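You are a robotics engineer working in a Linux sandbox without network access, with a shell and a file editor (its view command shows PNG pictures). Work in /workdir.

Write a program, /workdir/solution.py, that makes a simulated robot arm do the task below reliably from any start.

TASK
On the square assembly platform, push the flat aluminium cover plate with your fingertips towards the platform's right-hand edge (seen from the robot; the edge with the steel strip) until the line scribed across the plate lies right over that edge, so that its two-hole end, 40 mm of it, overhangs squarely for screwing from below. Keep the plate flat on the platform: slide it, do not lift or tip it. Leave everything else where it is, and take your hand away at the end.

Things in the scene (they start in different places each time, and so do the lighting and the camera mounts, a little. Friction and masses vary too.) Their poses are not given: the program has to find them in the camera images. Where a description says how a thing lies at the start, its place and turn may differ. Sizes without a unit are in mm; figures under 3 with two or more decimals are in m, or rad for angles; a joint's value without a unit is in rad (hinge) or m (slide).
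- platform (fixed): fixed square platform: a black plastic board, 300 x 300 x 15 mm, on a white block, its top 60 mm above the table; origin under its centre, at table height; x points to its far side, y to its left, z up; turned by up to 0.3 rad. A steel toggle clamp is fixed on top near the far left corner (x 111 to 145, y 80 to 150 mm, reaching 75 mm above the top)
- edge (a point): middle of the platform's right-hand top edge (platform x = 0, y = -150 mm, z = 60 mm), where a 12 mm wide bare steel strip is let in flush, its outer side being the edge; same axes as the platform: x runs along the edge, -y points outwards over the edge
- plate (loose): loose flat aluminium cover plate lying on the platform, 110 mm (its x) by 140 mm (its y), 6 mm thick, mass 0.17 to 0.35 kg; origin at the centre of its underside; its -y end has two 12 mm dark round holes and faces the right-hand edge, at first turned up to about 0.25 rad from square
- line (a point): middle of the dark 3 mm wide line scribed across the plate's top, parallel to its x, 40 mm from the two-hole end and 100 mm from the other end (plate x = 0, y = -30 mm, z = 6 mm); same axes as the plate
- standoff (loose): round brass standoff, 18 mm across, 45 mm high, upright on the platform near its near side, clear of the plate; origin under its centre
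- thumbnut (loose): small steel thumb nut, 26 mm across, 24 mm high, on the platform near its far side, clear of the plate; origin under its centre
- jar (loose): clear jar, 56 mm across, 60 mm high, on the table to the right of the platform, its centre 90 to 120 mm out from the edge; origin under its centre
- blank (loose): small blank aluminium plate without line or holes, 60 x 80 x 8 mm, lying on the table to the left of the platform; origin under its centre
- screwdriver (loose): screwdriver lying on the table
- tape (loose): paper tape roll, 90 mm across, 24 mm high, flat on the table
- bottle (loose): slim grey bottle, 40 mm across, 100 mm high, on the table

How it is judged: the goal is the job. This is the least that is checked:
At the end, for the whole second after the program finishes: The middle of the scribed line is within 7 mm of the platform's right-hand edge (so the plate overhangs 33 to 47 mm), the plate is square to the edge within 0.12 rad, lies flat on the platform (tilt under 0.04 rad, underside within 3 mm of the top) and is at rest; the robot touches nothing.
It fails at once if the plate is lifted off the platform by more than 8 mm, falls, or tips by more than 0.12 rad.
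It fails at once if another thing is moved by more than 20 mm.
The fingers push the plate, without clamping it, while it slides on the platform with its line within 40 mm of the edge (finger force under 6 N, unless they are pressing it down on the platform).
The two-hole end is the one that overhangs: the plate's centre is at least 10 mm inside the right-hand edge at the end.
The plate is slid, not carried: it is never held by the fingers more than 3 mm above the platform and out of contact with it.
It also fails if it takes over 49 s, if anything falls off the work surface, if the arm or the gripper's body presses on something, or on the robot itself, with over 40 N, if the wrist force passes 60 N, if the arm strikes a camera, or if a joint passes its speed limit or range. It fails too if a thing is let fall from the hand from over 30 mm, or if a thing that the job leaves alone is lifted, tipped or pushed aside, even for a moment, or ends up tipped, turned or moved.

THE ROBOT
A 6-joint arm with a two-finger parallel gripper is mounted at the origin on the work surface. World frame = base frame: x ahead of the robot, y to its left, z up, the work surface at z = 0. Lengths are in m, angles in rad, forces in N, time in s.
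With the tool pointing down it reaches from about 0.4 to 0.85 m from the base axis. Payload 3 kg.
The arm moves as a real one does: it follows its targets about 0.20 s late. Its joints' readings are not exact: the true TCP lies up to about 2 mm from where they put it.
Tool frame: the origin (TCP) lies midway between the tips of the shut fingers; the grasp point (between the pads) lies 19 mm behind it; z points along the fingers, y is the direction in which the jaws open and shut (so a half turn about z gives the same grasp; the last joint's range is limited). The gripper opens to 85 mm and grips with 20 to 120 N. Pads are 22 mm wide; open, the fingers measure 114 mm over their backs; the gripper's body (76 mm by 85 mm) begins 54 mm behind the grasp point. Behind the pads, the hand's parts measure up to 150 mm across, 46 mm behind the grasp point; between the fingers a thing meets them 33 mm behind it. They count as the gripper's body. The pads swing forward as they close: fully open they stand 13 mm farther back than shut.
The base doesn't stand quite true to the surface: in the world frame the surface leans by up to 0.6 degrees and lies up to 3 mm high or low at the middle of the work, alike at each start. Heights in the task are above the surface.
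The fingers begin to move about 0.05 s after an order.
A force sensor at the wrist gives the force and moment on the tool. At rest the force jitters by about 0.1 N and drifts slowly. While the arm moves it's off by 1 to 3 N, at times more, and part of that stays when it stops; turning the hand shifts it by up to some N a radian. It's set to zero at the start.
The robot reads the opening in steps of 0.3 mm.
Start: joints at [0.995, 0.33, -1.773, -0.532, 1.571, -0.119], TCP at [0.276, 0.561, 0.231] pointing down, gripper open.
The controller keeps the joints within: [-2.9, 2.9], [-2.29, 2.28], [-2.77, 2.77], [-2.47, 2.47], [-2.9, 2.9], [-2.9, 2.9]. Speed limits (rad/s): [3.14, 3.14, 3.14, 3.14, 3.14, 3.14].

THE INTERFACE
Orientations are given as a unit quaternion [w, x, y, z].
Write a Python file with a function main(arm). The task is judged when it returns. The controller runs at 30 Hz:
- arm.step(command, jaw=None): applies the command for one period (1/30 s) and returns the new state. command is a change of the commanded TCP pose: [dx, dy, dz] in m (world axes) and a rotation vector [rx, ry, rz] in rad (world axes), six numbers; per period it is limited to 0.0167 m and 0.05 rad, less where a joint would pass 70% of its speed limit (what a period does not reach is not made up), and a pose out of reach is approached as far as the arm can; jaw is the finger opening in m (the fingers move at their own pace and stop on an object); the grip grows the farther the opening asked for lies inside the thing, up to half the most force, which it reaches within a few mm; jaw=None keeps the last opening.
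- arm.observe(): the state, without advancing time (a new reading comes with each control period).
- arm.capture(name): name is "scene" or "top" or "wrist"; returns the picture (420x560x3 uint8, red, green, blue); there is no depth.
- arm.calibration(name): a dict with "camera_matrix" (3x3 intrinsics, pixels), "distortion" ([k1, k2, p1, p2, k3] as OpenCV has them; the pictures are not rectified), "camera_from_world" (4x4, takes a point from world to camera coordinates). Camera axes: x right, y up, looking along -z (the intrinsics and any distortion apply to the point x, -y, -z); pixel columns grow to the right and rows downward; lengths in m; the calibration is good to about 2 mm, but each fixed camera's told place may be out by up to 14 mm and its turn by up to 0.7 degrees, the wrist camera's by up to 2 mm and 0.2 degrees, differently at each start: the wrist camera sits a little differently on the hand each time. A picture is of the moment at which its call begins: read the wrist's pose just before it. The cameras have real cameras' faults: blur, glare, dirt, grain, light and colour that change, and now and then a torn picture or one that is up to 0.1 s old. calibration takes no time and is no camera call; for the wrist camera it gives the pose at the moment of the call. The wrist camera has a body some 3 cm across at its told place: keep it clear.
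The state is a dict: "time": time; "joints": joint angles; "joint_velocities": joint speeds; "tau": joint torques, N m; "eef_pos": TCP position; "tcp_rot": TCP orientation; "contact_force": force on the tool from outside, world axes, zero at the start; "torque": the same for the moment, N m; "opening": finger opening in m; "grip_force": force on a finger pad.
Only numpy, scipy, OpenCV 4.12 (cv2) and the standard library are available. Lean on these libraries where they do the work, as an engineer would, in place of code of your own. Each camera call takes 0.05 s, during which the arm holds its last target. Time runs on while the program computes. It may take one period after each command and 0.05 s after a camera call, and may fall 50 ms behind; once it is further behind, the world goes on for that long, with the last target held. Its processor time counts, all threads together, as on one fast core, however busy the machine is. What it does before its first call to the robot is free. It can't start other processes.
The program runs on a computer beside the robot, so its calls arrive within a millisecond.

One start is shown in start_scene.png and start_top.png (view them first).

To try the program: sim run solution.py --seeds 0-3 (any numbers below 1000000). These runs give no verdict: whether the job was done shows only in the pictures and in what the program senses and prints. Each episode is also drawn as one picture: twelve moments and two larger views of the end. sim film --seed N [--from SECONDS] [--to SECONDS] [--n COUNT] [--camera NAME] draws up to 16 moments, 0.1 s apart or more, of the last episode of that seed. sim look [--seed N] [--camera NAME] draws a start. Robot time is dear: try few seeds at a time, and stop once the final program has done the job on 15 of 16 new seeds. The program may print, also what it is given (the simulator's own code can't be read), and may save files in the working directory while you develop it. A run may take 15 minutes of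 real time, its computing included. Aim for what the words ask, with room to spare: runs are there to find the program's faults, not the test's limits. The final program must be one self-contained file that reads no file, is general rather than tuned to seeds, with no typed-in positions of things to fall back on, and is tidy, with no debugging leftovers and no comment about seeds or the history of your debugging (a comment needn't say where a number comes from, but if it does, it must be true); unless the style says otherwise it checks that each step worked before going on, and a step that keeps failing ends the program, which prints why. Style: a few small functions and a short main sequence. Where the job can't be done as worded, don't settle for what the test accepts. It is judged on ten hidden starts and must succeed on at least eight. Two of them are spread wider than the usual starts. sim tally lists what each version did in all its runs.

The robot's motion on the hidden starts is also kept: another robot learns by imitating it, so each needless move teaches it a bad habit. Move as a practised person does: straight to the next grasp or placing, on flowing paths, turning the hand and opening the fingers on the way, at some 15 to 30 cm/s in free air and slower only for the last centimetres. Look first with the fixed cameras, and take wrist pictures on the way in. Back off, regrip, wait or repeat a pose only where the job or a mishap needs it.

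View /workdir/start_scene.png

View /workdir/start_top.png

```bash
cd /workdir; ls -la; sim --help; sim run --help; sim look --help; sim film --help; nproc; python -V
```

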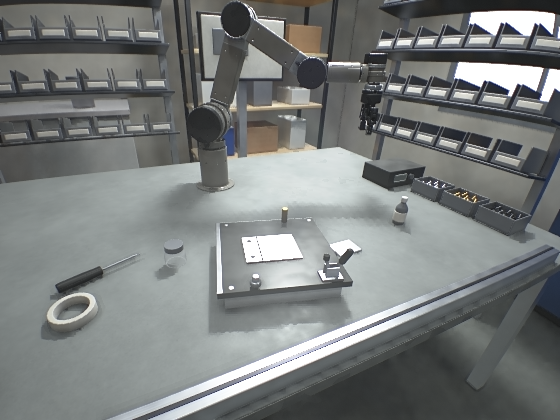

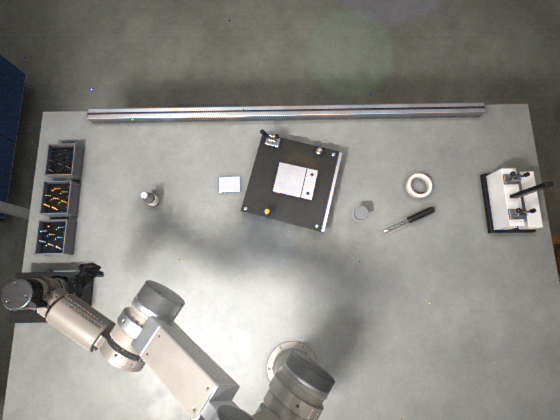

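```text
total 604
drwxr-xr-x  3 agent agent   4096 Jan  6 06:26 .
drwxr-xr-x 23 root  root    4096 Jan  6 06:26 ..
drwxr-xr-x  2 agent agent   4096 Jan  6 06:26 pics
-rw-r--r--  1 agent agent 281414 Jan  1  1970 start_scene.png
-rw-r--r--  1 agent agent 320128 Jan  1  1970 start_top.png
usage: sim [-h] {run,look,film,tally} ...

positional arguments:
  {run,look,film,tally}

options:
  -h, --help            show this help message and exit
usage: sim run [-h] [--seeds SEEDS] [--film] program

positional arguments:
  program

options:
  -h, --help     show this help message and exit
  --seeds SEEDS
  --film
usage: sim look [-h] [--seed SEED] [--camera CAMERA]

options:
  -h, --help       show this help message and exit
  --seed SEED
  --camera CAMERA
usage: sim film [-h] [--seed SEED] [--from START] [--to STOP] [--n N]
                [--camera CAMERA]

options:
  -h, --help       show this help message and exit
  --seed SEED
  --from START
  --to STOP
  --n N
  --camera CAMERA
4
Python 3.13.15
```

```bash
cd /workdir; mkdir -p dev; cat > dev/probe0.py <<'E'
import numpy as np, cv2, pickle, time
def main(arm):
    np.set_printoptions(precision=4,suppress=True)
    s=arm.observe(); print(s)
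    d={'state':s}
    for n in ('top','scene','wrist'):
        c=arm.calibration(n); print(n,c); d[n]=(arm.capture(n),c)
    pickle.dump(d,open('/workdir/dev/start_%d.pkl'%(time.time()*1000%1e8),'wb'))
E
sim run dev/probe0.py --seeds 0; ls dev pics; sim look --seed 0 --camera wrist
```

```text
seed 0: ran (1.45 s)
  peaks (forces smoothed over 0.04 s; joint_speed as a share of its limit): {'wrist_N': 0.02, 'joint_speed': 0.0}
  printed:
    {'time': 0.0, 'joints': array([ 0.9951,  0.3304, -1.7733, -0.5317,  1.5708, -0.119 ]), 'joint_velocities': array([ 0.    , -0.0004,  0.0002,  0.0008, -0.0004, -0.0001]), 'tau': array([ -0.1341, -49.1251,  28.1491,  -5.6621,  -0.0044,   0.0087]), 'eef_pos': array([0.2755, 0.5607, 0.2307]), 'tcp_rot': array([ 0.0003,  0.8488,  0.5287, -0.0005]), 'contact_force': array([0., 0., 0.]), 'torque': array([-0.    , -0.0004,  0.0002]), 'grip_force': 0.0, 'opening': 0.085504}
    top {'camera_matrix': array([[338.8,   0. , 283. ],
           [  0. , 338.8, 208.8],
           [  0. ,   0. ,   1. ]]), 'distortion': array([0., 0., 0., 0., 0.]), 'camera_from_world': array([[-0.0311, -0.9995, -0.0016,  0.031 ],
           [ 0.9787, -0.0308,  0.203 , -0.5482],
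           [-0.203 ,  0.0047,  0.9792, -1.1033],
           [ 0.    ,  0.    ,  0.    ,  1.    ]])}
    scene {'camera_matrix': array([[283.78  ,   0.    , 263.1288],
           [  0.    , 282.6163, 215.7475],
           [  0.    ,   0.    ,   1.    ]]), 'distortion': array([ 0.023, -0.038,  0.   ,  0.   ,  0.   ]), 'camera_from_world': array([[ 0.4539,  0.891 ,  0.0041, -0.2652],
           [-0.4584,  0.2296,  0.8586,  0.1731],
           [ 0.7641, -0.3916,  0.5127, -1.2593],
           [ 0.    ,  0.    ,  0.    ,  1.    ]])}
    wrist {'camera_matrix': array([[237.405,   0.   , 289.335],
           [  0.   , 253.4  , 200.96 ],
           [  0.   ,   0.   ,   1.   ]]), 'distortion': array([0., 0., 0., 0., 0.]), 'camera_from_world': array([[ 0.8974, -0.4412, -0.0003, -0.0074],
           [ 0.4236,  0.8617, -0.2792, -0.5639],
           [ 0.1234,  0.2505,  0.9602, -0.5532],
           [ 0.    ,  0.    ,  0.    ,  1.    ]])}
1 run
dev:
probe0.py
start_16830599.pkl

pics:
picture: /workdir/pics/look_1.png
```

View /workdir/pics/look_1.png

```bash
cd /workdir; ls -la pics; for s in 1 2 3 4 5 6; do sim look --seed $s --camera top; done; python -c "
import cv2;print(cv2.imread('pics/look_2.png').shape)"; sim tally
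```

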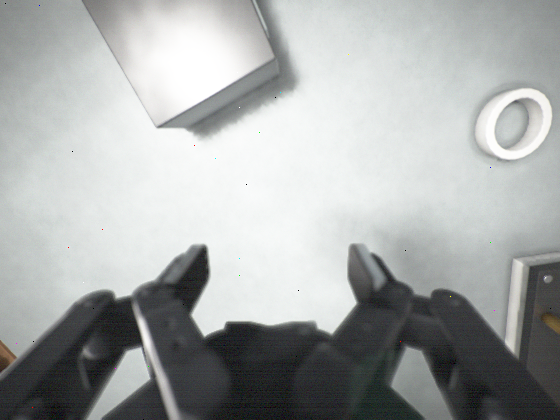

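```text
total 368
drwxr-xr-x 2 agent agent   4096 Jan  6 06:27 .
drwxr-xr-x 4 agent agent   4096 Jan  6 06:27 ..
-rw-r--r-- 1 agent agent 365969 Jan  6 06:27 look_1.png
picture: /workdir/pics/look_2.png
picture: /workdir/pics/look_3.png
picture: /workdir/pics/look_4.png
picture: /workdir/pics/look_5.png
picture: /workdir/pics/look_6.png
picture: /workdir/pics/look_7.png
(420, 560, 3)
version 1, dev/probe0.py: 1 runs, on seeds 0; peak wrist force 0 N, highest fall 0 mm, largest shift of a thing to be left alone 0 mm
The program as it stands hasn't run.
```

```bash
cd /workdir; python -c "
import cv2,numpy as np
ims=[cv2.resize(cv2.imread('pics/look_%d.png'%i)[80:290,160:440],None,fx=2.3,fy=2.3,interpolation=cv2.INTER_CUBIC) for i in range(2,8)]
cv2.imwrite('dev/m.png',np.vstack([np.hstack(ims[:3]),np.hstack(ims[3:])]))"
```

View /workdir/dev/m.png

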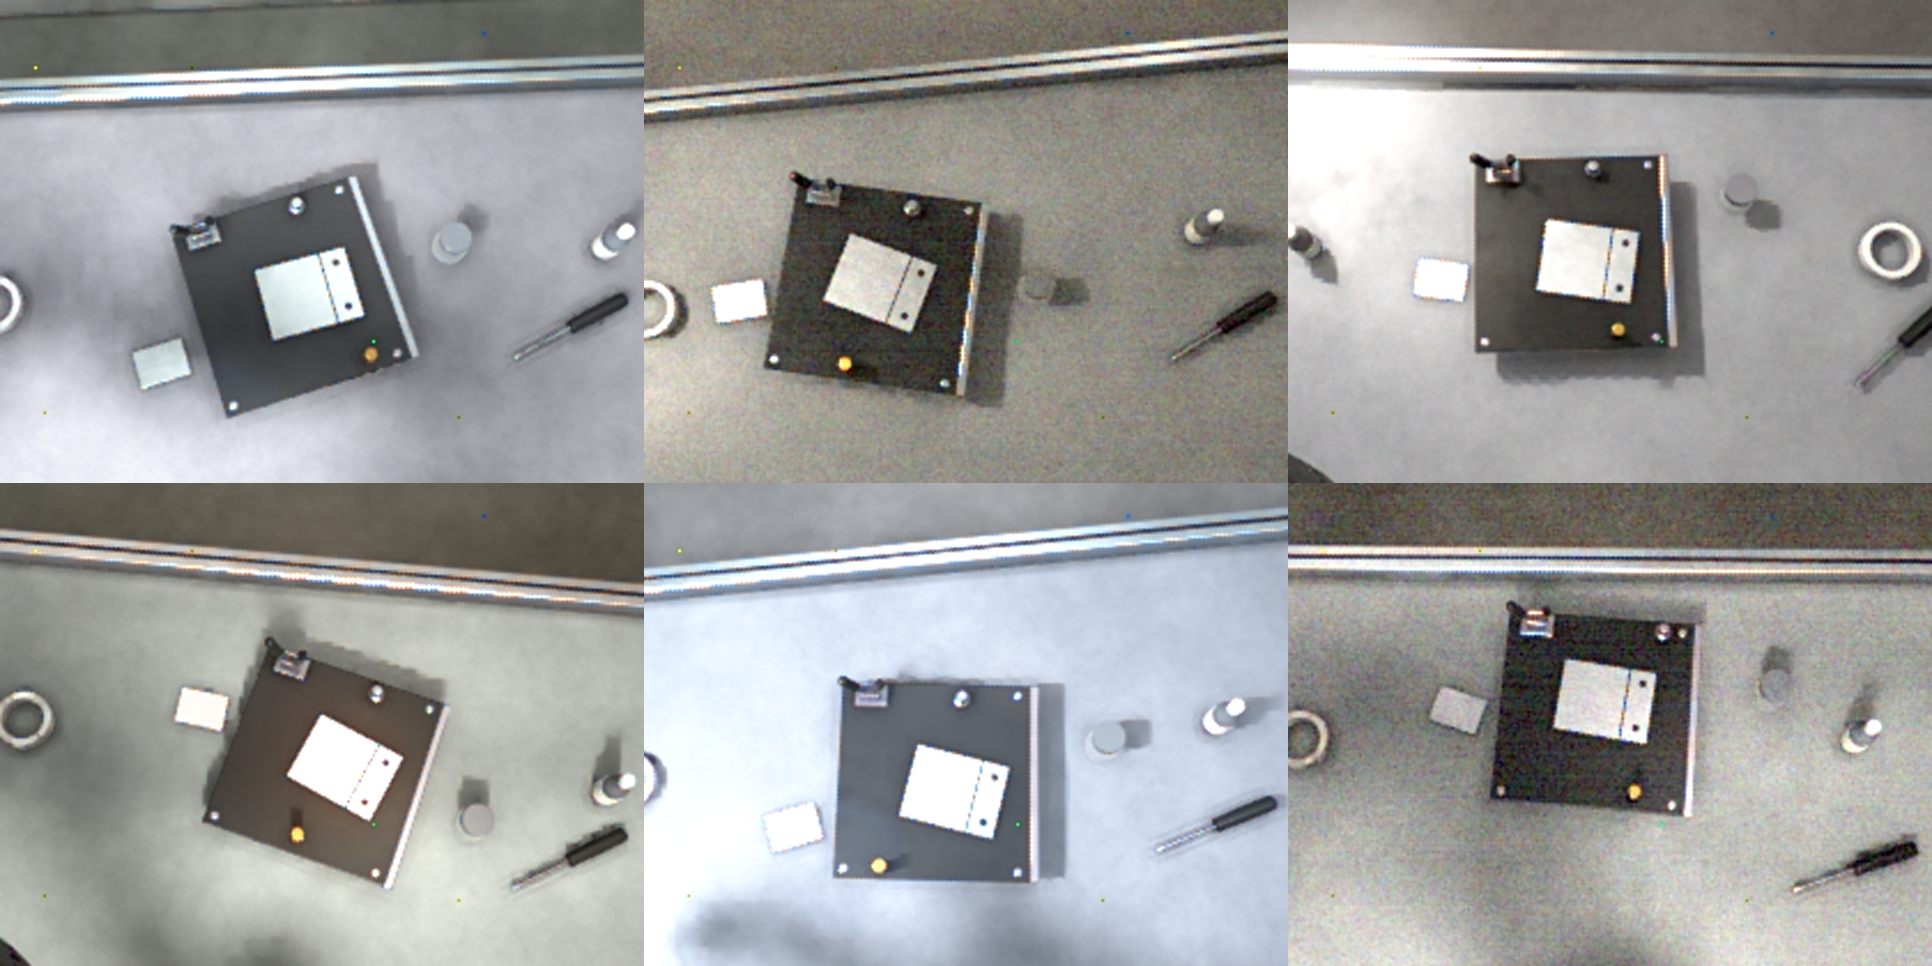

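```bash
cd /workdir; mkdir -p dev/tops; for s in $(seq 100 139); do p=$(sim look --seed $s --camera top | awk '{print $2}'); mv $p dev/tops/$s.png; done
cat > dev/vis.py <<'E'
import cv2
import numpy as np
from scipy.ndimage import gaussian_filter1d, map_coordinates
from scipy.optimize import least_squares

TOP=0.060; HALF=0.150; STRIP=0.012; PX,PY,PZ=0.055,0.070,0.006; LINE_Y=-0.030

def place(pose, points):
    c, s = np.cos(pose[3]), np.sin(pose[3])
    return np.asarray(points) @ np.array([[c, s, 0], [-s, c, 0], [0, 0, 1]]) + pose[:3]

def project(cal, points):
    T=np.asarray(cal["camera_from_world"])
    p = (points @ T[:3,:3].T + T[:3,3]) * [1,-1,-1]
    K=np.asarray(cal["camera_matrix"]); k1,k2,p1,p2,k3=cal["distortion"]
    xy=p[...,:2]/p[...,2:]
    r2=(xy**2).sum(-1,keepdims=True)
    return xy*(1+r2*(k1+r2*(k2+r2*k3)))*[K[0,0],K[1,1]]+K[:2,2]

def sample(grey, cal, points):
    uv=project(cal,points).astype(np.float32)
    return cv2.remap(grey,uv[...,0],uv[...,1],cv2.INTER_LINEAR,borderValue=np.nan)

def plate_pattern(x,y):
    inside=(abs(x)<PX)&(abs(y)<PY)
    return np.where(inside,1.0,np.where((abs(x)<PX+.025)&(abs(y)<PY+.025),-1.0,0))
def platform_pattern(x,y):
    d=np.maximum(np.maximum(abs(x),y)-HALF,-y-HALF+STRIP)
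    return np.where(abs(d)<STRIP,np.sign(d),0)

def search(grey,cal,pattern,size,centre,span,yaws,cell=0.004):
    n=int((span+size)/cell); m=int(size/cell)
    x,y=np.mgrid[-n:n+1,-n:n+1]*cell
    view=np.nan_to_num(sample(grey,cal,np.dstack([x,y,0*x])+centre),nan=float(np.median(grey)))
    x,y=np.mgrid[-m:m+1,-m:m+1]*cell
    best=(-np.inf,None)
    for yaw in yaws:
        c,s=np.cos(yaw),np.sin(yaw)
        t=pattern(c*x+s*y,c*y-s*x)
        t=np.where(t>0,1/(t>0).sum(),0)-np.where(t<0,1/(t<0).sum(),0)
        _,sc,_,(j,i)=cv2.minMaxLoc(cv2.matchTemplate(view,t.astype(np.float32),cv2.TM_CCORR))
        if sc>best[0]: best=(sc,np.r_[centre+np.array([i+m-n,j+m-n,0])*cell,yaw])
    return best
E
cat > dev/t1.py <<'E'
import sys,glob,pickle,time; sys.path.insert(0,'dev')
from vis import *
np.set_printoptions(precision=3,suppress=True)
cal=pickle.load(open(glob.glob('dev/start_*.pkl')[0],'rb'))['top'][1]
out=[]
for f in sorted(glob.glob('dev/tops/*.png')):
    im=cv2.imread(f); g=np.log(cv2.medianBlur(cv2.cvtColor(im,cv2.COLOR_BGR2GRAY),3).astype(np.float32)+20)
    t=time.time()
    s1,pf=search(g,cal,platform_pattern,.23,np.array([.6,0,TOP]),.3,np.arange(-.5,.51,.04))
    s2,pl=search(g,cal,plate_pattern,.125,pf[:3]+[0,0,PZ],.1,pf[3]+np.arange(-.5,.51,.04))
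    d=pl-pf;c,s=np.cos(pf[3]),np.sin(pf[3])
    print(f,'%.2f %.2f'%(s1,s2),pf,'rel %.3f %.3f %.2f'%(c*d[0]+s*d[1],c*d[1]-s*d[0],d[3]),'%.3f'%(time.time()-t))
    u=project(cal,pf[:3]).astype(int); big=cv2.resize(im,None,fx=2,fy=2,interpolation=cv2.INTER_CUBIC)
    for p,a,b in((pf,HALF,HALF),(pl,PX,PY)):
        q=project(cal,place(p,[[a,b,0],[a,-b,0],[-a,-b,0],[-a,b,0]]))*2+.5
        for k in q: cv2.circle(big,tuple(k.round().astype(int)),2,(0,0,255),-1)
    out.append(big[2*u[1]-120:2*u[1]+120,2*u[0]-120:2*u[0]+120])
cv2.imwrite('dev/m.png',np.vstack([np.hstack(out[i:i+8]) for i in range(0,40,8)]))
E
python dev/t1.py
```

View /workdir/dev/m.png

```text
dev/tops/100.png 0.47 1.07 [ 0.6    0.068  0.06  -0.3  ] rel 0.012 -0.013 0.22 0.091
dev/tops/101.png 0.40 0.99 [0.716 0.028 0.06  0.02 ] rel -0.012 0.012 -0.06 0.084
dev/tops/102.png 0.36 0.91 [ 0.456  0.084  0.06  -0.14 ] rel 0.011 -0.023 0.06 0.081
dev/tops/103.png 0.53 0.98 [ 0.624 -0.068  0.06   0.18 ] rel 0.009 -0.042 0.10 0.070
dev/tops/104.png 0.82 1.60 [ 0.68  -0.028  0.06  -0.26 ] rel -0.004 -0.001 -0.06 0.067
dev/tops/105.png 0.28 0.55 [ 0.48   0.044  0.06  -0.06 ] rel 0.034 -0.038 0.02 0.066
dev/tops/106.png 0.67 1.15 [ 0.54  0.04  0.06 -0.1 ] rel 0.016 -0.043 -0.14 0.066
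dev/tops/107.png 0.44 0.72 [ 0.576 -0.04   0.06   0.1  ] rel -0.004 -0.044 0.26 0.061
dev/tops/108.png 0.18 0.33 [ 0.632  0.     0.06  -0.18 ] rel 0.033 -0.047 0.22 0.065
dev/tops/109.png 0.47 0.77 [ 0.688  0.06   0.06  -0.02 ] rel 0.001 -0.036 -0.02 0.066
dev/tops/110.png 0.34 0.84 [ 0.604  0.096  0.06  -0.06 ] rel -0.008 0.008 0.14 0.060
dev/tops/111.png 0.49 1.14 [ 0.512 -0.028  0.06   0.06 ] rel 0.006 -0.040 0.26 0.063
dev/tops/112.png 0.43 0.95 [ 0.628  0.004  0.06  -0.38 ] rel -0.014 -0.019 -0.10 0.065
dev/tops/113.png 0.47 1.09 [ 0.66   0.048  0.06  -0.06 ] rel -0.009 0.015 -0.14 0.062
dev/tops/114.png 0.58 1.09 [0.676 0.068 0.06  0.06 ] rel -0.004 -0.008 0.02 0.065
dev/tops/115.png 0.20 0.15 [0.768 0.036 0.06  0.02 ] rel 0.055 -0.033 -0.02 0.065
dev/tops/116.png 0.39 0.60 [0.556 0.036 0.06  0.26 ] rel -0.003 -0.012 0.02 0.066
dev/tops/117.png 0.39 1.17 [ 0.724 -0.092  0.06  -0.06 ] rel -0.042 -0.035 -0.06 0.067
dev/tops/118.png 0.37 0.55 [ 0.544  0.14   0.06  -0.18 ] rel 0.000 -0.045 0.22 0.065
dev/tops/119.png 0.34 0.65 [ 0.632  0.068  0.06  -0.26 ] rel 0.008 -0.047 -0.22 0.065
dev/tops/120.png 0.35 0.92 [ 0.532 -0.088  0.06   0.1  ] rel -0.002 -0.020 -0.10 0.067
dev/tops/121.png 0.51 1.19 [ 0.52  -0.056  0.06   0.06 ] rel 0.000 0.000 -0.06 0.070
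dev/tops/122.png 0.37 1.22 [ 0.628 -0.06   0.06  -0.18 ] rel 0.012 -0.022 -0.22 0.068
dev/tops/123.png 0.22 0.38 [0.736 0.284 0.06  0.02 ] rel 0.060 0.019 -0.02 0.071
dev/tops/124.png 0.50 1.03 [0.512 0.108 0.06  0.14 ] rel 0.002 0.012 0.02 0.067
dev/tops/125.png 0.46 0.84 [ 0.552  0.132  0.06  -0.18 ] rel -0.016 -0.003 0.18 0.072
dev/tops/126.png 0.26 0.46 [0.472 0.116 0.06  0.3  ] rel 0.019 -0.048 0.18 0.073
dev/tops/127.png 0.33 0.81 [0.484 0.088 0.06  0.26 ] rel 0.034 -0.013 0.18 0.068
dev/tops/128.png 0.47 0.89 [ 0.524 -0.06   0.06  -0.1  ] rel -0.019 -0.014 0.18 0.069
dev/tops/129.png 0.52 0.93 [0.664 0.072 0.06  0.22 ] rel 0.008 -0.002 -0.06 0.069
dev/tops/130.png 0.55 1.11 [ 0.56  -0.036  0.06  -0.1  ] rel 0.006 -0.023 0.02 0.068
dev/tops/131.png 0.56 1.04 [ 0.624 -0.012  0.06  -0.38 ] rel -0.019 0.014 0.06 0.065
dev/tops/132.png 0.39 0.83 [0.54  0.128 0.06  0.22 ] rel 0.013 -0.015 0.22 0.067
dev/tops/133.png 0.57 1.07 [ 0.632 -0.052  0.06  -0.1  ] rel -0.001 -0.032 0.18 0.067
dev/tops/134.png 0.50 1.09 [0.636 0.136 0.06  0.14 ] rel -0.012 0.002 0.06 0.066
dev/tops/135.png 0.57 1.00 [0.492 0.02  0.06  0.3  ] rel -0.012 -0.038 -0.02 0.069
dev/tops/136.png 0.58 1.15 [ 0.64  0.04  0.06 -0.1 ] rel 0.010 -0.019 -0.14 0.067
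dev/tops/137.png 0.37 0.84 [ 0.504 -0.076  0.06   0.06 ] rel -0.001 -0.020 -0.06 0.065
dev/tops/138.png 0.43 0.94 [0.588 0.164 0.06  0.26 ] rel 0.009 -0.015 -0.14 0.069
dev/tops/139.png 0.44 1.02 [ 0.48  -0.012  0.06  -0.3  ] rel 0.014 -0.046 -0.14 0.072
```

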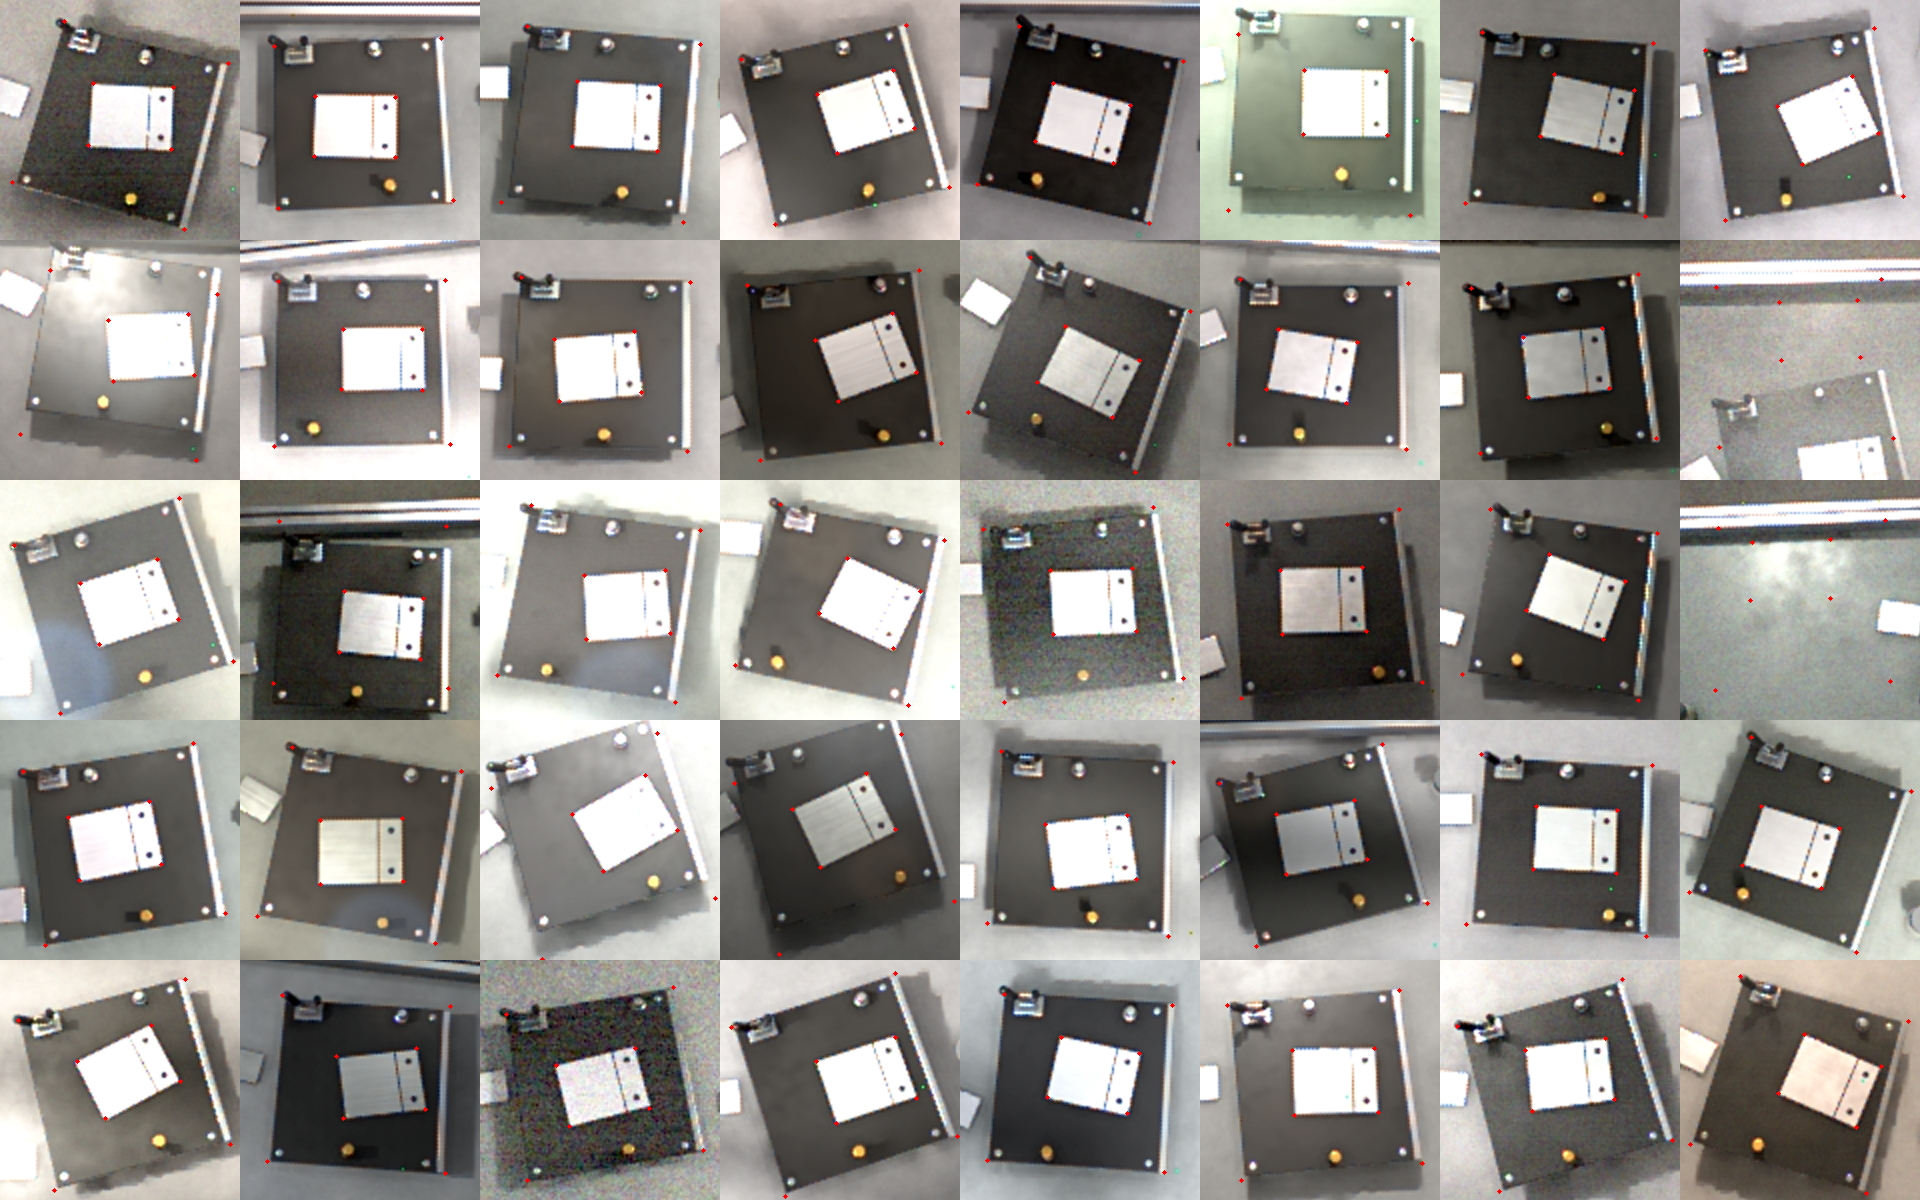

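```bash
cd /workdir; cat > dev/vis.py <<'E'
import cv2
import numpy as np
from scipy.ndimage import gaussian_filter1d
from scipy.optimize import least_squares

TOP, HALF, STRIP = 0.060, 0.150, 0.012
PLATE_X, PLATE_Y, THICK, LINE_Y, LINE_WIDTH = 0.055, 0.070, 0.006, -0.030, 0.003

# A border is (axis it lies across, its place on that axis, half length, brighter side).
PLATE = [(0, PLATE_X, PLATE_Y, -1), (0, -PLATE_X, PLATE_Y, 1),
         (1, PLATE_Y, PLATE_X, -1), (1, -PLATE_Y, PLATE_X, 1)]
LINE = [(1, LINE_Y + LINE_WIDTH / 2, PLATE_X, 1), (1, LINE_Y - LINE_WIDTH / 2, PLATE_X, -1)]
PLATFORM = [(1, STRIP - HALF, HALF, -1), (1, -HALF, HALF, 1), (1, HALF, HALF, 1),
            (0, HALF, HALF, 1), (0, -HALF, HALF, -1)]

def turn(yaw):
    c, s = np.cos(yaw), np.sin(yaw)
    return np.array([[c, -s, 0], [s, c, 0], [0, 0, 1]])
def to_world(pose, points):
    return np.asarray(points) @ turn(pose[3]).T + pose[:3]
def to_local(pose, points):
    return (np.asarray(points) - pose[:3]) @ turn(pose[3])

def project(cal, points):
    T=np.asarray(cal["camera_from_world"])
    p = (points @ T[:3,:3].T + T[:3,3]) * [1,-1,-1]
    K=np.asarray(cal["camera_matrix"])
    return p[...,:2]/p[...,2:]*np.diag(K)[:2]+K[:2,2]

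def sample(view, points):
    grey,cal=view
    uv=project(cal,points).astype(np.float32)
    return cv2.remap(grey,uv[...,0],uv[...,1],cv2.INTER_LINEAR,borderValue=np.nan)

def search(view, borders, guess, span, swing, cell=0.004):
    n = round(span / cell)
    m = n + round(max(b[2] for b in borders) / cell) + 3
    x, y = np.mgrid[-m:m + 1, -m:m + 1] * cell
    grid = np.dstack([x, y, 0 * x])
    best, found = -1, None
    for yaw in guess[3] + np.arange(-swing, swing + 0.01, 0.04):
        pose = np.r_[guess[:3], yaw]
        flat = sample(view, to_world(pose, grid))
        slopes = [np.nan_to_num(2 * g) for g in np.gradient(flat)]
        score = 0
        for axis, at, half, side in borders:
            length = 2 * round(half / cell) - 1
            contrast = side * cv2.blur(slopes[axis], (1, length) if axis else (length, 1))
            i, j = m + round(at / cell) * np.eye(2, dtype=int)[axis]
            score = score + np.sqrt(contrast[i - n:i + n + 1, j - n:j + n + 1].clip(0))
        _, peak, _, (j, i) = cv2.minMaxLoc(score)
        if peak > best:
            best, found = peak, np.r_[to_world(pose, [(i - n) * cell, (j - n) * cell, 0]), yaw]
    return found,best

def trace(view, border, pose, reach):
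    axis, at, half, side = border
    across = np.linspace(-reach, reach, 41)
    along = np.linspace(-0.9 * half, 0.9 * half, 60)
    local = np.zeros((60, 41, 3))
    local[..., axis], local[..., 1 - axis] = at + across, along[:, None]
    profiles = sample(view, to_world(pose, local)).reshape(12, 5, -1).mean(1)
    slope = side * gaussian_filter1d(profiles, 1.5, order=1, mode="nearest")
    k = np.nan_to_num(slope).argmax(1)
    rows=np.arange(12)
    points = local.reshape(12, 5, -1, 3).mean(1)[rows, k]
    ok=(k>0)&(k<40)&(slope[rows,k]>0.004)
    return to_world(pose, points[ok])

def refine(view, borders, pose, reach, tol):
    marks=[trace(view,b,pose,reach) for b in borders]
    def misses(p):
        q=np.r_[p[:2],pose[2],p[2]]
        return [to_local(q,m)[:,b[0]]-b[1] for b,m in zip(borders,marks)]
    p0=pose[[0,1,3]]
    p=least_squares(lambda p:np.r_[np.concatenate(misses(p)),(p-p0)*[.02,.02,.002]],p0,loss='cauchy',f_scale=tol,x_scale=[1,1,10]).x
    return np.r_[p[:2],pose[2],p[2]],[int((abs(m)<2*tol).sum()) for m in misses(p)]
E
cat > dev/t1.py <<'E'
import sys,glob,pickle,time; sys.path.insert(0,'dev')
from vis import *
np.set_printoptions(precision=3,suppress=True)
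cal=pickle.load(open(glob.glob('dev/start_*.pkl')[0],'rb'))['top'][1]
out=[]
for f in sorted(glob.glob('dev/tops/*.png')):
    im=cv2.imread(f); g=np.log(cv2.GaussianBlur(cv2.cvtColor(im,cv2.COLOR_BGR2GRAY).astype(np.float32),(0,0),.7)+20)
    t=time.time(); v=(g,cal)
    pl,s1=search(v,PLATE,np.array([.62,0,TOP+THICK,0]),.3,.72)
    pl,n1=refine(v,PLATE,pl,.01,.0015)
    pf,s2=search(v,PLATFORM,pl-[0,0,THICK,0],.08,.44)
    pf,n2=refine(v,PLATFORM[:1]+PLATFORM[3:],pf,.01,.0015)
    print(f,'%.2f %.2f'%(s1,s2),pf,'rel',to_local(pf,pl[:3])[:2],'%.2f'%(pl[3]-pf[3]),n1,n2,'%.3f'%(time.time()-t))
    u=project(cal,pf[:3]).astype(int); big=cv2.resize(im,None,fx=2,fy=2,interpolation=cv2.INTER_CUBIC)
    for p,a,b in((pf,HALF,HALF),(pl,PLATE_X,PLATE_Y)):
        q=project(cal,to_world(p,[[a,b,0],[a,-b,0],[-a,-b,0],[-a,b,0]]))*2+.5
        for k in q: cv2.circle(big,tuple(k.round().astype(int)),2,(0,0,255),-1)
    out.append(big[2*u[1]-120:2*u[1]+120,2*u[0]-120:2*u[0]+120])
cv2.imwrite('dev/m.png',np.vstack([np.hstack(out[i:i+8]) for i in range(0,40,8)]))
E
OMP_NUM_THREADS=1 python dev/t1.py
```

View /workdir/dev/m.png

```text
dev/tops/100.png 3.79 2.98 [ 0.6    0.068  0.06  -0.293] rel [ 0.011 -0.013] 0.23 [12, 12, 12, 12] [12, 6, 12] 0.212
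dev/tops/101.png 3.67 2.95 [0.718 0.028 0.06  0.012] rel [-0.014  0.013] -0.08 [0, 12, 12, 0] [12, 11, 0] 0.164
dev/tops/102.png 3.44 2.55 [ 0.459  0.082  0.06  -0.121] rel [ 0.008 -0.023] 0.04 [12, 12, 12, 12] [12, 12, 0] 0.152
dev/tops/103.png 3.70 3.39 [ 0.623 -0.067  0.06   0.194] rel [ 0.011 -0.041] 0.08 [12, 0, 12, 0] [12, 10, 12] 0.150
dev/tops/104.png 4.48 3.76 [ 0.681 -0.03   0.06  -0.263] rel [-0.008  0.002] -0.04 [0, 12, 12, 0] [12, 9, 12] 0.152
dev/tops/105.png 2.84 2.55 [ 0.478  0.043  0.06  -0.067] rel [ 0.036 -0.038] 0.03 [11, 12, 0, 12] [11, 0, 12] 0.154
dev/tops/106.png 3.94 3.21 [ 0.539  0.042  0.06  -0.105] rel [ 0.017 -0.044] -0.15 [12, 12, 12, 12] [12, 12, 0] 0.151
dev/tops/107.png 3.23 2.40 [ 0.578 -0.036  0.06   0.12 ] rel [-0.007 -0.048] 0.25 [12, 12, 12, 12] [12, 1, 12] 0.153
dev/tops/108.png 2.19 2.01 [ 0.629  0.     0.06  -0.171] rel [ 0.037 -0.047] 0.20 [0, 12, 0, 12] [12, 0, 9] 0.151
dev/tops/109.png 3.22 2.84 [ 0.689  0.061  0.06  -0.015] rel [ 0.002 -0.037] -0.01 [9, 10, 12, 11] [12, 6, 12] 0.203
dev/tops/110.png 3.40 2.55 [ 0.604  0.097  0.06  -0.038] rel [-0.01   0.006] 0.11 [12, 12, 12, 12] [12, 10, 4] 0.148
dev/tops/111.png 4.03 2.57 [ 0.513 -0.026  0.06   0.078] rel [ 0.004 -0.045] 0.23 [12, 12, 12, 12] [12, 2, 12] 0.150
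dev/tops/112.png 3.63 2.98 [ 0.629  0.002  0.06  -0.375] rel [-0.017 -0.02 ] -0.12 [12, 12, 12, 12] [12, 11, 9] 0.152
dev/tops/113.png 3.79 2.37 [ 0.662  0.051  0.06  -0.031] rel [-0.009  0.011] -0.17 [12, 12, 12, 12] [12, 1, 12] 0.148
dev/tops/114.png 3.91 3.52 [0.674 0.068 0.06  0.074] rel [-0.004 -0.007] 0.01 [0, 12, 12, 0] [12, 10, 0] 0.150
dev/tops/115.png 2.43 1.62 [0.574 0.014 0.06  0.181] rel [-0.021 -0.04 ] -0.06 [12, 11, 12, 12] [12, 11, 0] 0.153
dev/tops/116.png 2.87 2.92 [0.553 0.035 0.06  0.26 ] rel [-0.003 -0.012] 0.03 [0, 12, 0, 12] [12, 0, 12] 0.146
dev/tops/117.png 3.98 2.63 [ 0.684 -0.091  0.06  -0.087] rel [-0.    -0.032] -0.05 [12, 12, 12, 12] [12, 9, 5] 0.154
dev/tops/118.png 2.82 2.63 [ 0.545  0.143  0.06  -0.174] rel [-0.002 -0.048] 0.22 [12, 12, 12, 12] [12, 11, 12] 0.147
dev/tops/119.png 3.10 2.50 [ 0.63   0.068  0.06  -0.241] rel [ 0.006 -0.045] -0.24 [0, 12, 12, 0] [12, 1, 12] 0.147
dev/tops/120.png 3.49 2.24 [ 0.531 -0.091  0.06   0.078] rel [-0.003 -0.016] -0.07 [12, 12, 12, 12] [12, 2, 12] 0.144
dev/tops/121.png 4.08 2.69 [ 0.523 -0.055  0.06   0.052] rel [-0.002 -0.001] -0.04 [11, 12, 12, 12] [12, 0, 12] 0.148
dev/tops/122.png 4.00 2.78 [ 0.628 -0.061  0.06  -0.179] rel [ 0.012 -0.022] -0.21 [12, 12, 12, 12] [12, 9, 1] 0.146
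dev/tops/123.png 2.91 1.99 [ 0.668 -0.084  0.06  -0.172] rel [-0.011 -0.002] -0.12 [12, 12, 12, 12] [12, 11, 1] 0.149
dev/tops/124.png 3.73 3.06 [0.51  0.107 0.06  0.125] rel [0.002 0.011] 0.04 [12, 12, 12, 12] [12, 12, 12] 0.160
dev/tops/125.png 3.39 3.07 [ 0.552  0.13   0.06  -0.198] rel [-0.017  0.   ] 0.18 [12, 12, 12, 12] [12, 12, 12] 0.165
dev/tops/126.png 2.71 2.07 [0.505 0.124 0.06  0.273] rel [-0.014 -0.047] 0.23 [12, 12, 12, 12] [12, 12, 3] 0.157
dev/tops/127.png 3.25 2.45 [0.481 0.086 0.06  0.257] rel [ 0.036 -0.013] 0.16 [12, 12, 12, 12] [12, 0, 10] 0.159
dev/tops/128.png 3.55 2.49 [ 0.525 -0.061  0.06  -0.093] rel [-0.02  -0.014] 0.20 [8, 12, 12, 12] [12, 11, 9] 0.156
dev/tops/129.png 3.66 2.58 [0.665 0.072 0.06  0.227] rel [0.005 0.001] -0.06 [12, 12, 12, 12] [12, 7, 12] 0.152
dev/tops/130.png 3.70 2.86 [ 0.556 -0.033  0.06  -0.098] rel [ 0.011 -0.026] 0.00 [12, 12, 12, 12] [12, 11, 0] 0.146
dev/tops/131.png 3.74 2.79 [ 0.625 -0.012  0.06  -0.379] rel [-0.018  0.012] 0.04 [12, 12, 12, 12] [12, 11, 12] 0.144
dev/tops/132.png 3.50 2.78 [0.541 0.128 0.06  0.238] rel [ 0.012 -0.012] 0.21 [12, 12, 12, 8] [12, 10, 2] 0.155
dev/tops/133.png 3.74 2.98 [ 0.633 -0.048  0.06  -0.108] rel [-0.002 -0.038] 0.19 [12, 12, 12, 12] [12, 1, 12] 0.153
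dev/tops/134.png 3.92 2.88 [0.634 0.137 0.06  0.148] rel [-0.009  0.001] 0.08 [12, 12, 12, 12] [12, 11, 12] 0.154
dev/tops/135.png 3.81 2.94 [0.49  0.022 0.06  0.291] rel [-0.009 -0.041] 0.00 [12, 12, 12, 12] [12, 12, 0] 0.139
dev/tops/136.png 3.83 3.35 [ 0.641  0.037  0.06  -0.096] rel [ 0.008 -0.017] -0.09 [6, 5, 7, 8] [12, 8, 12] 0.153
dev/tops/137.png 3.34 2.30 [ 0.506 -0.075  0.06   0.058] rel [-0.002 -0.021] -0.07 [12, 12, 12, 12] [12, 10, 6] 0.144
dev/tops/138.png 3.64 2.85 [0.586 0.163 0.06  0.264] rel [ 0.012 -0.015] -0.17 [12, 12, 12, 12] [12, 11, 1] 0.158
dev/tops/139.png 3.65 2.46 [ 0.478 -0.01   0.06  -0.313] rel [ 0.016 -0.047] -0.13 [12, 12, 12, 12] [12, 10, 2] 0.138
```

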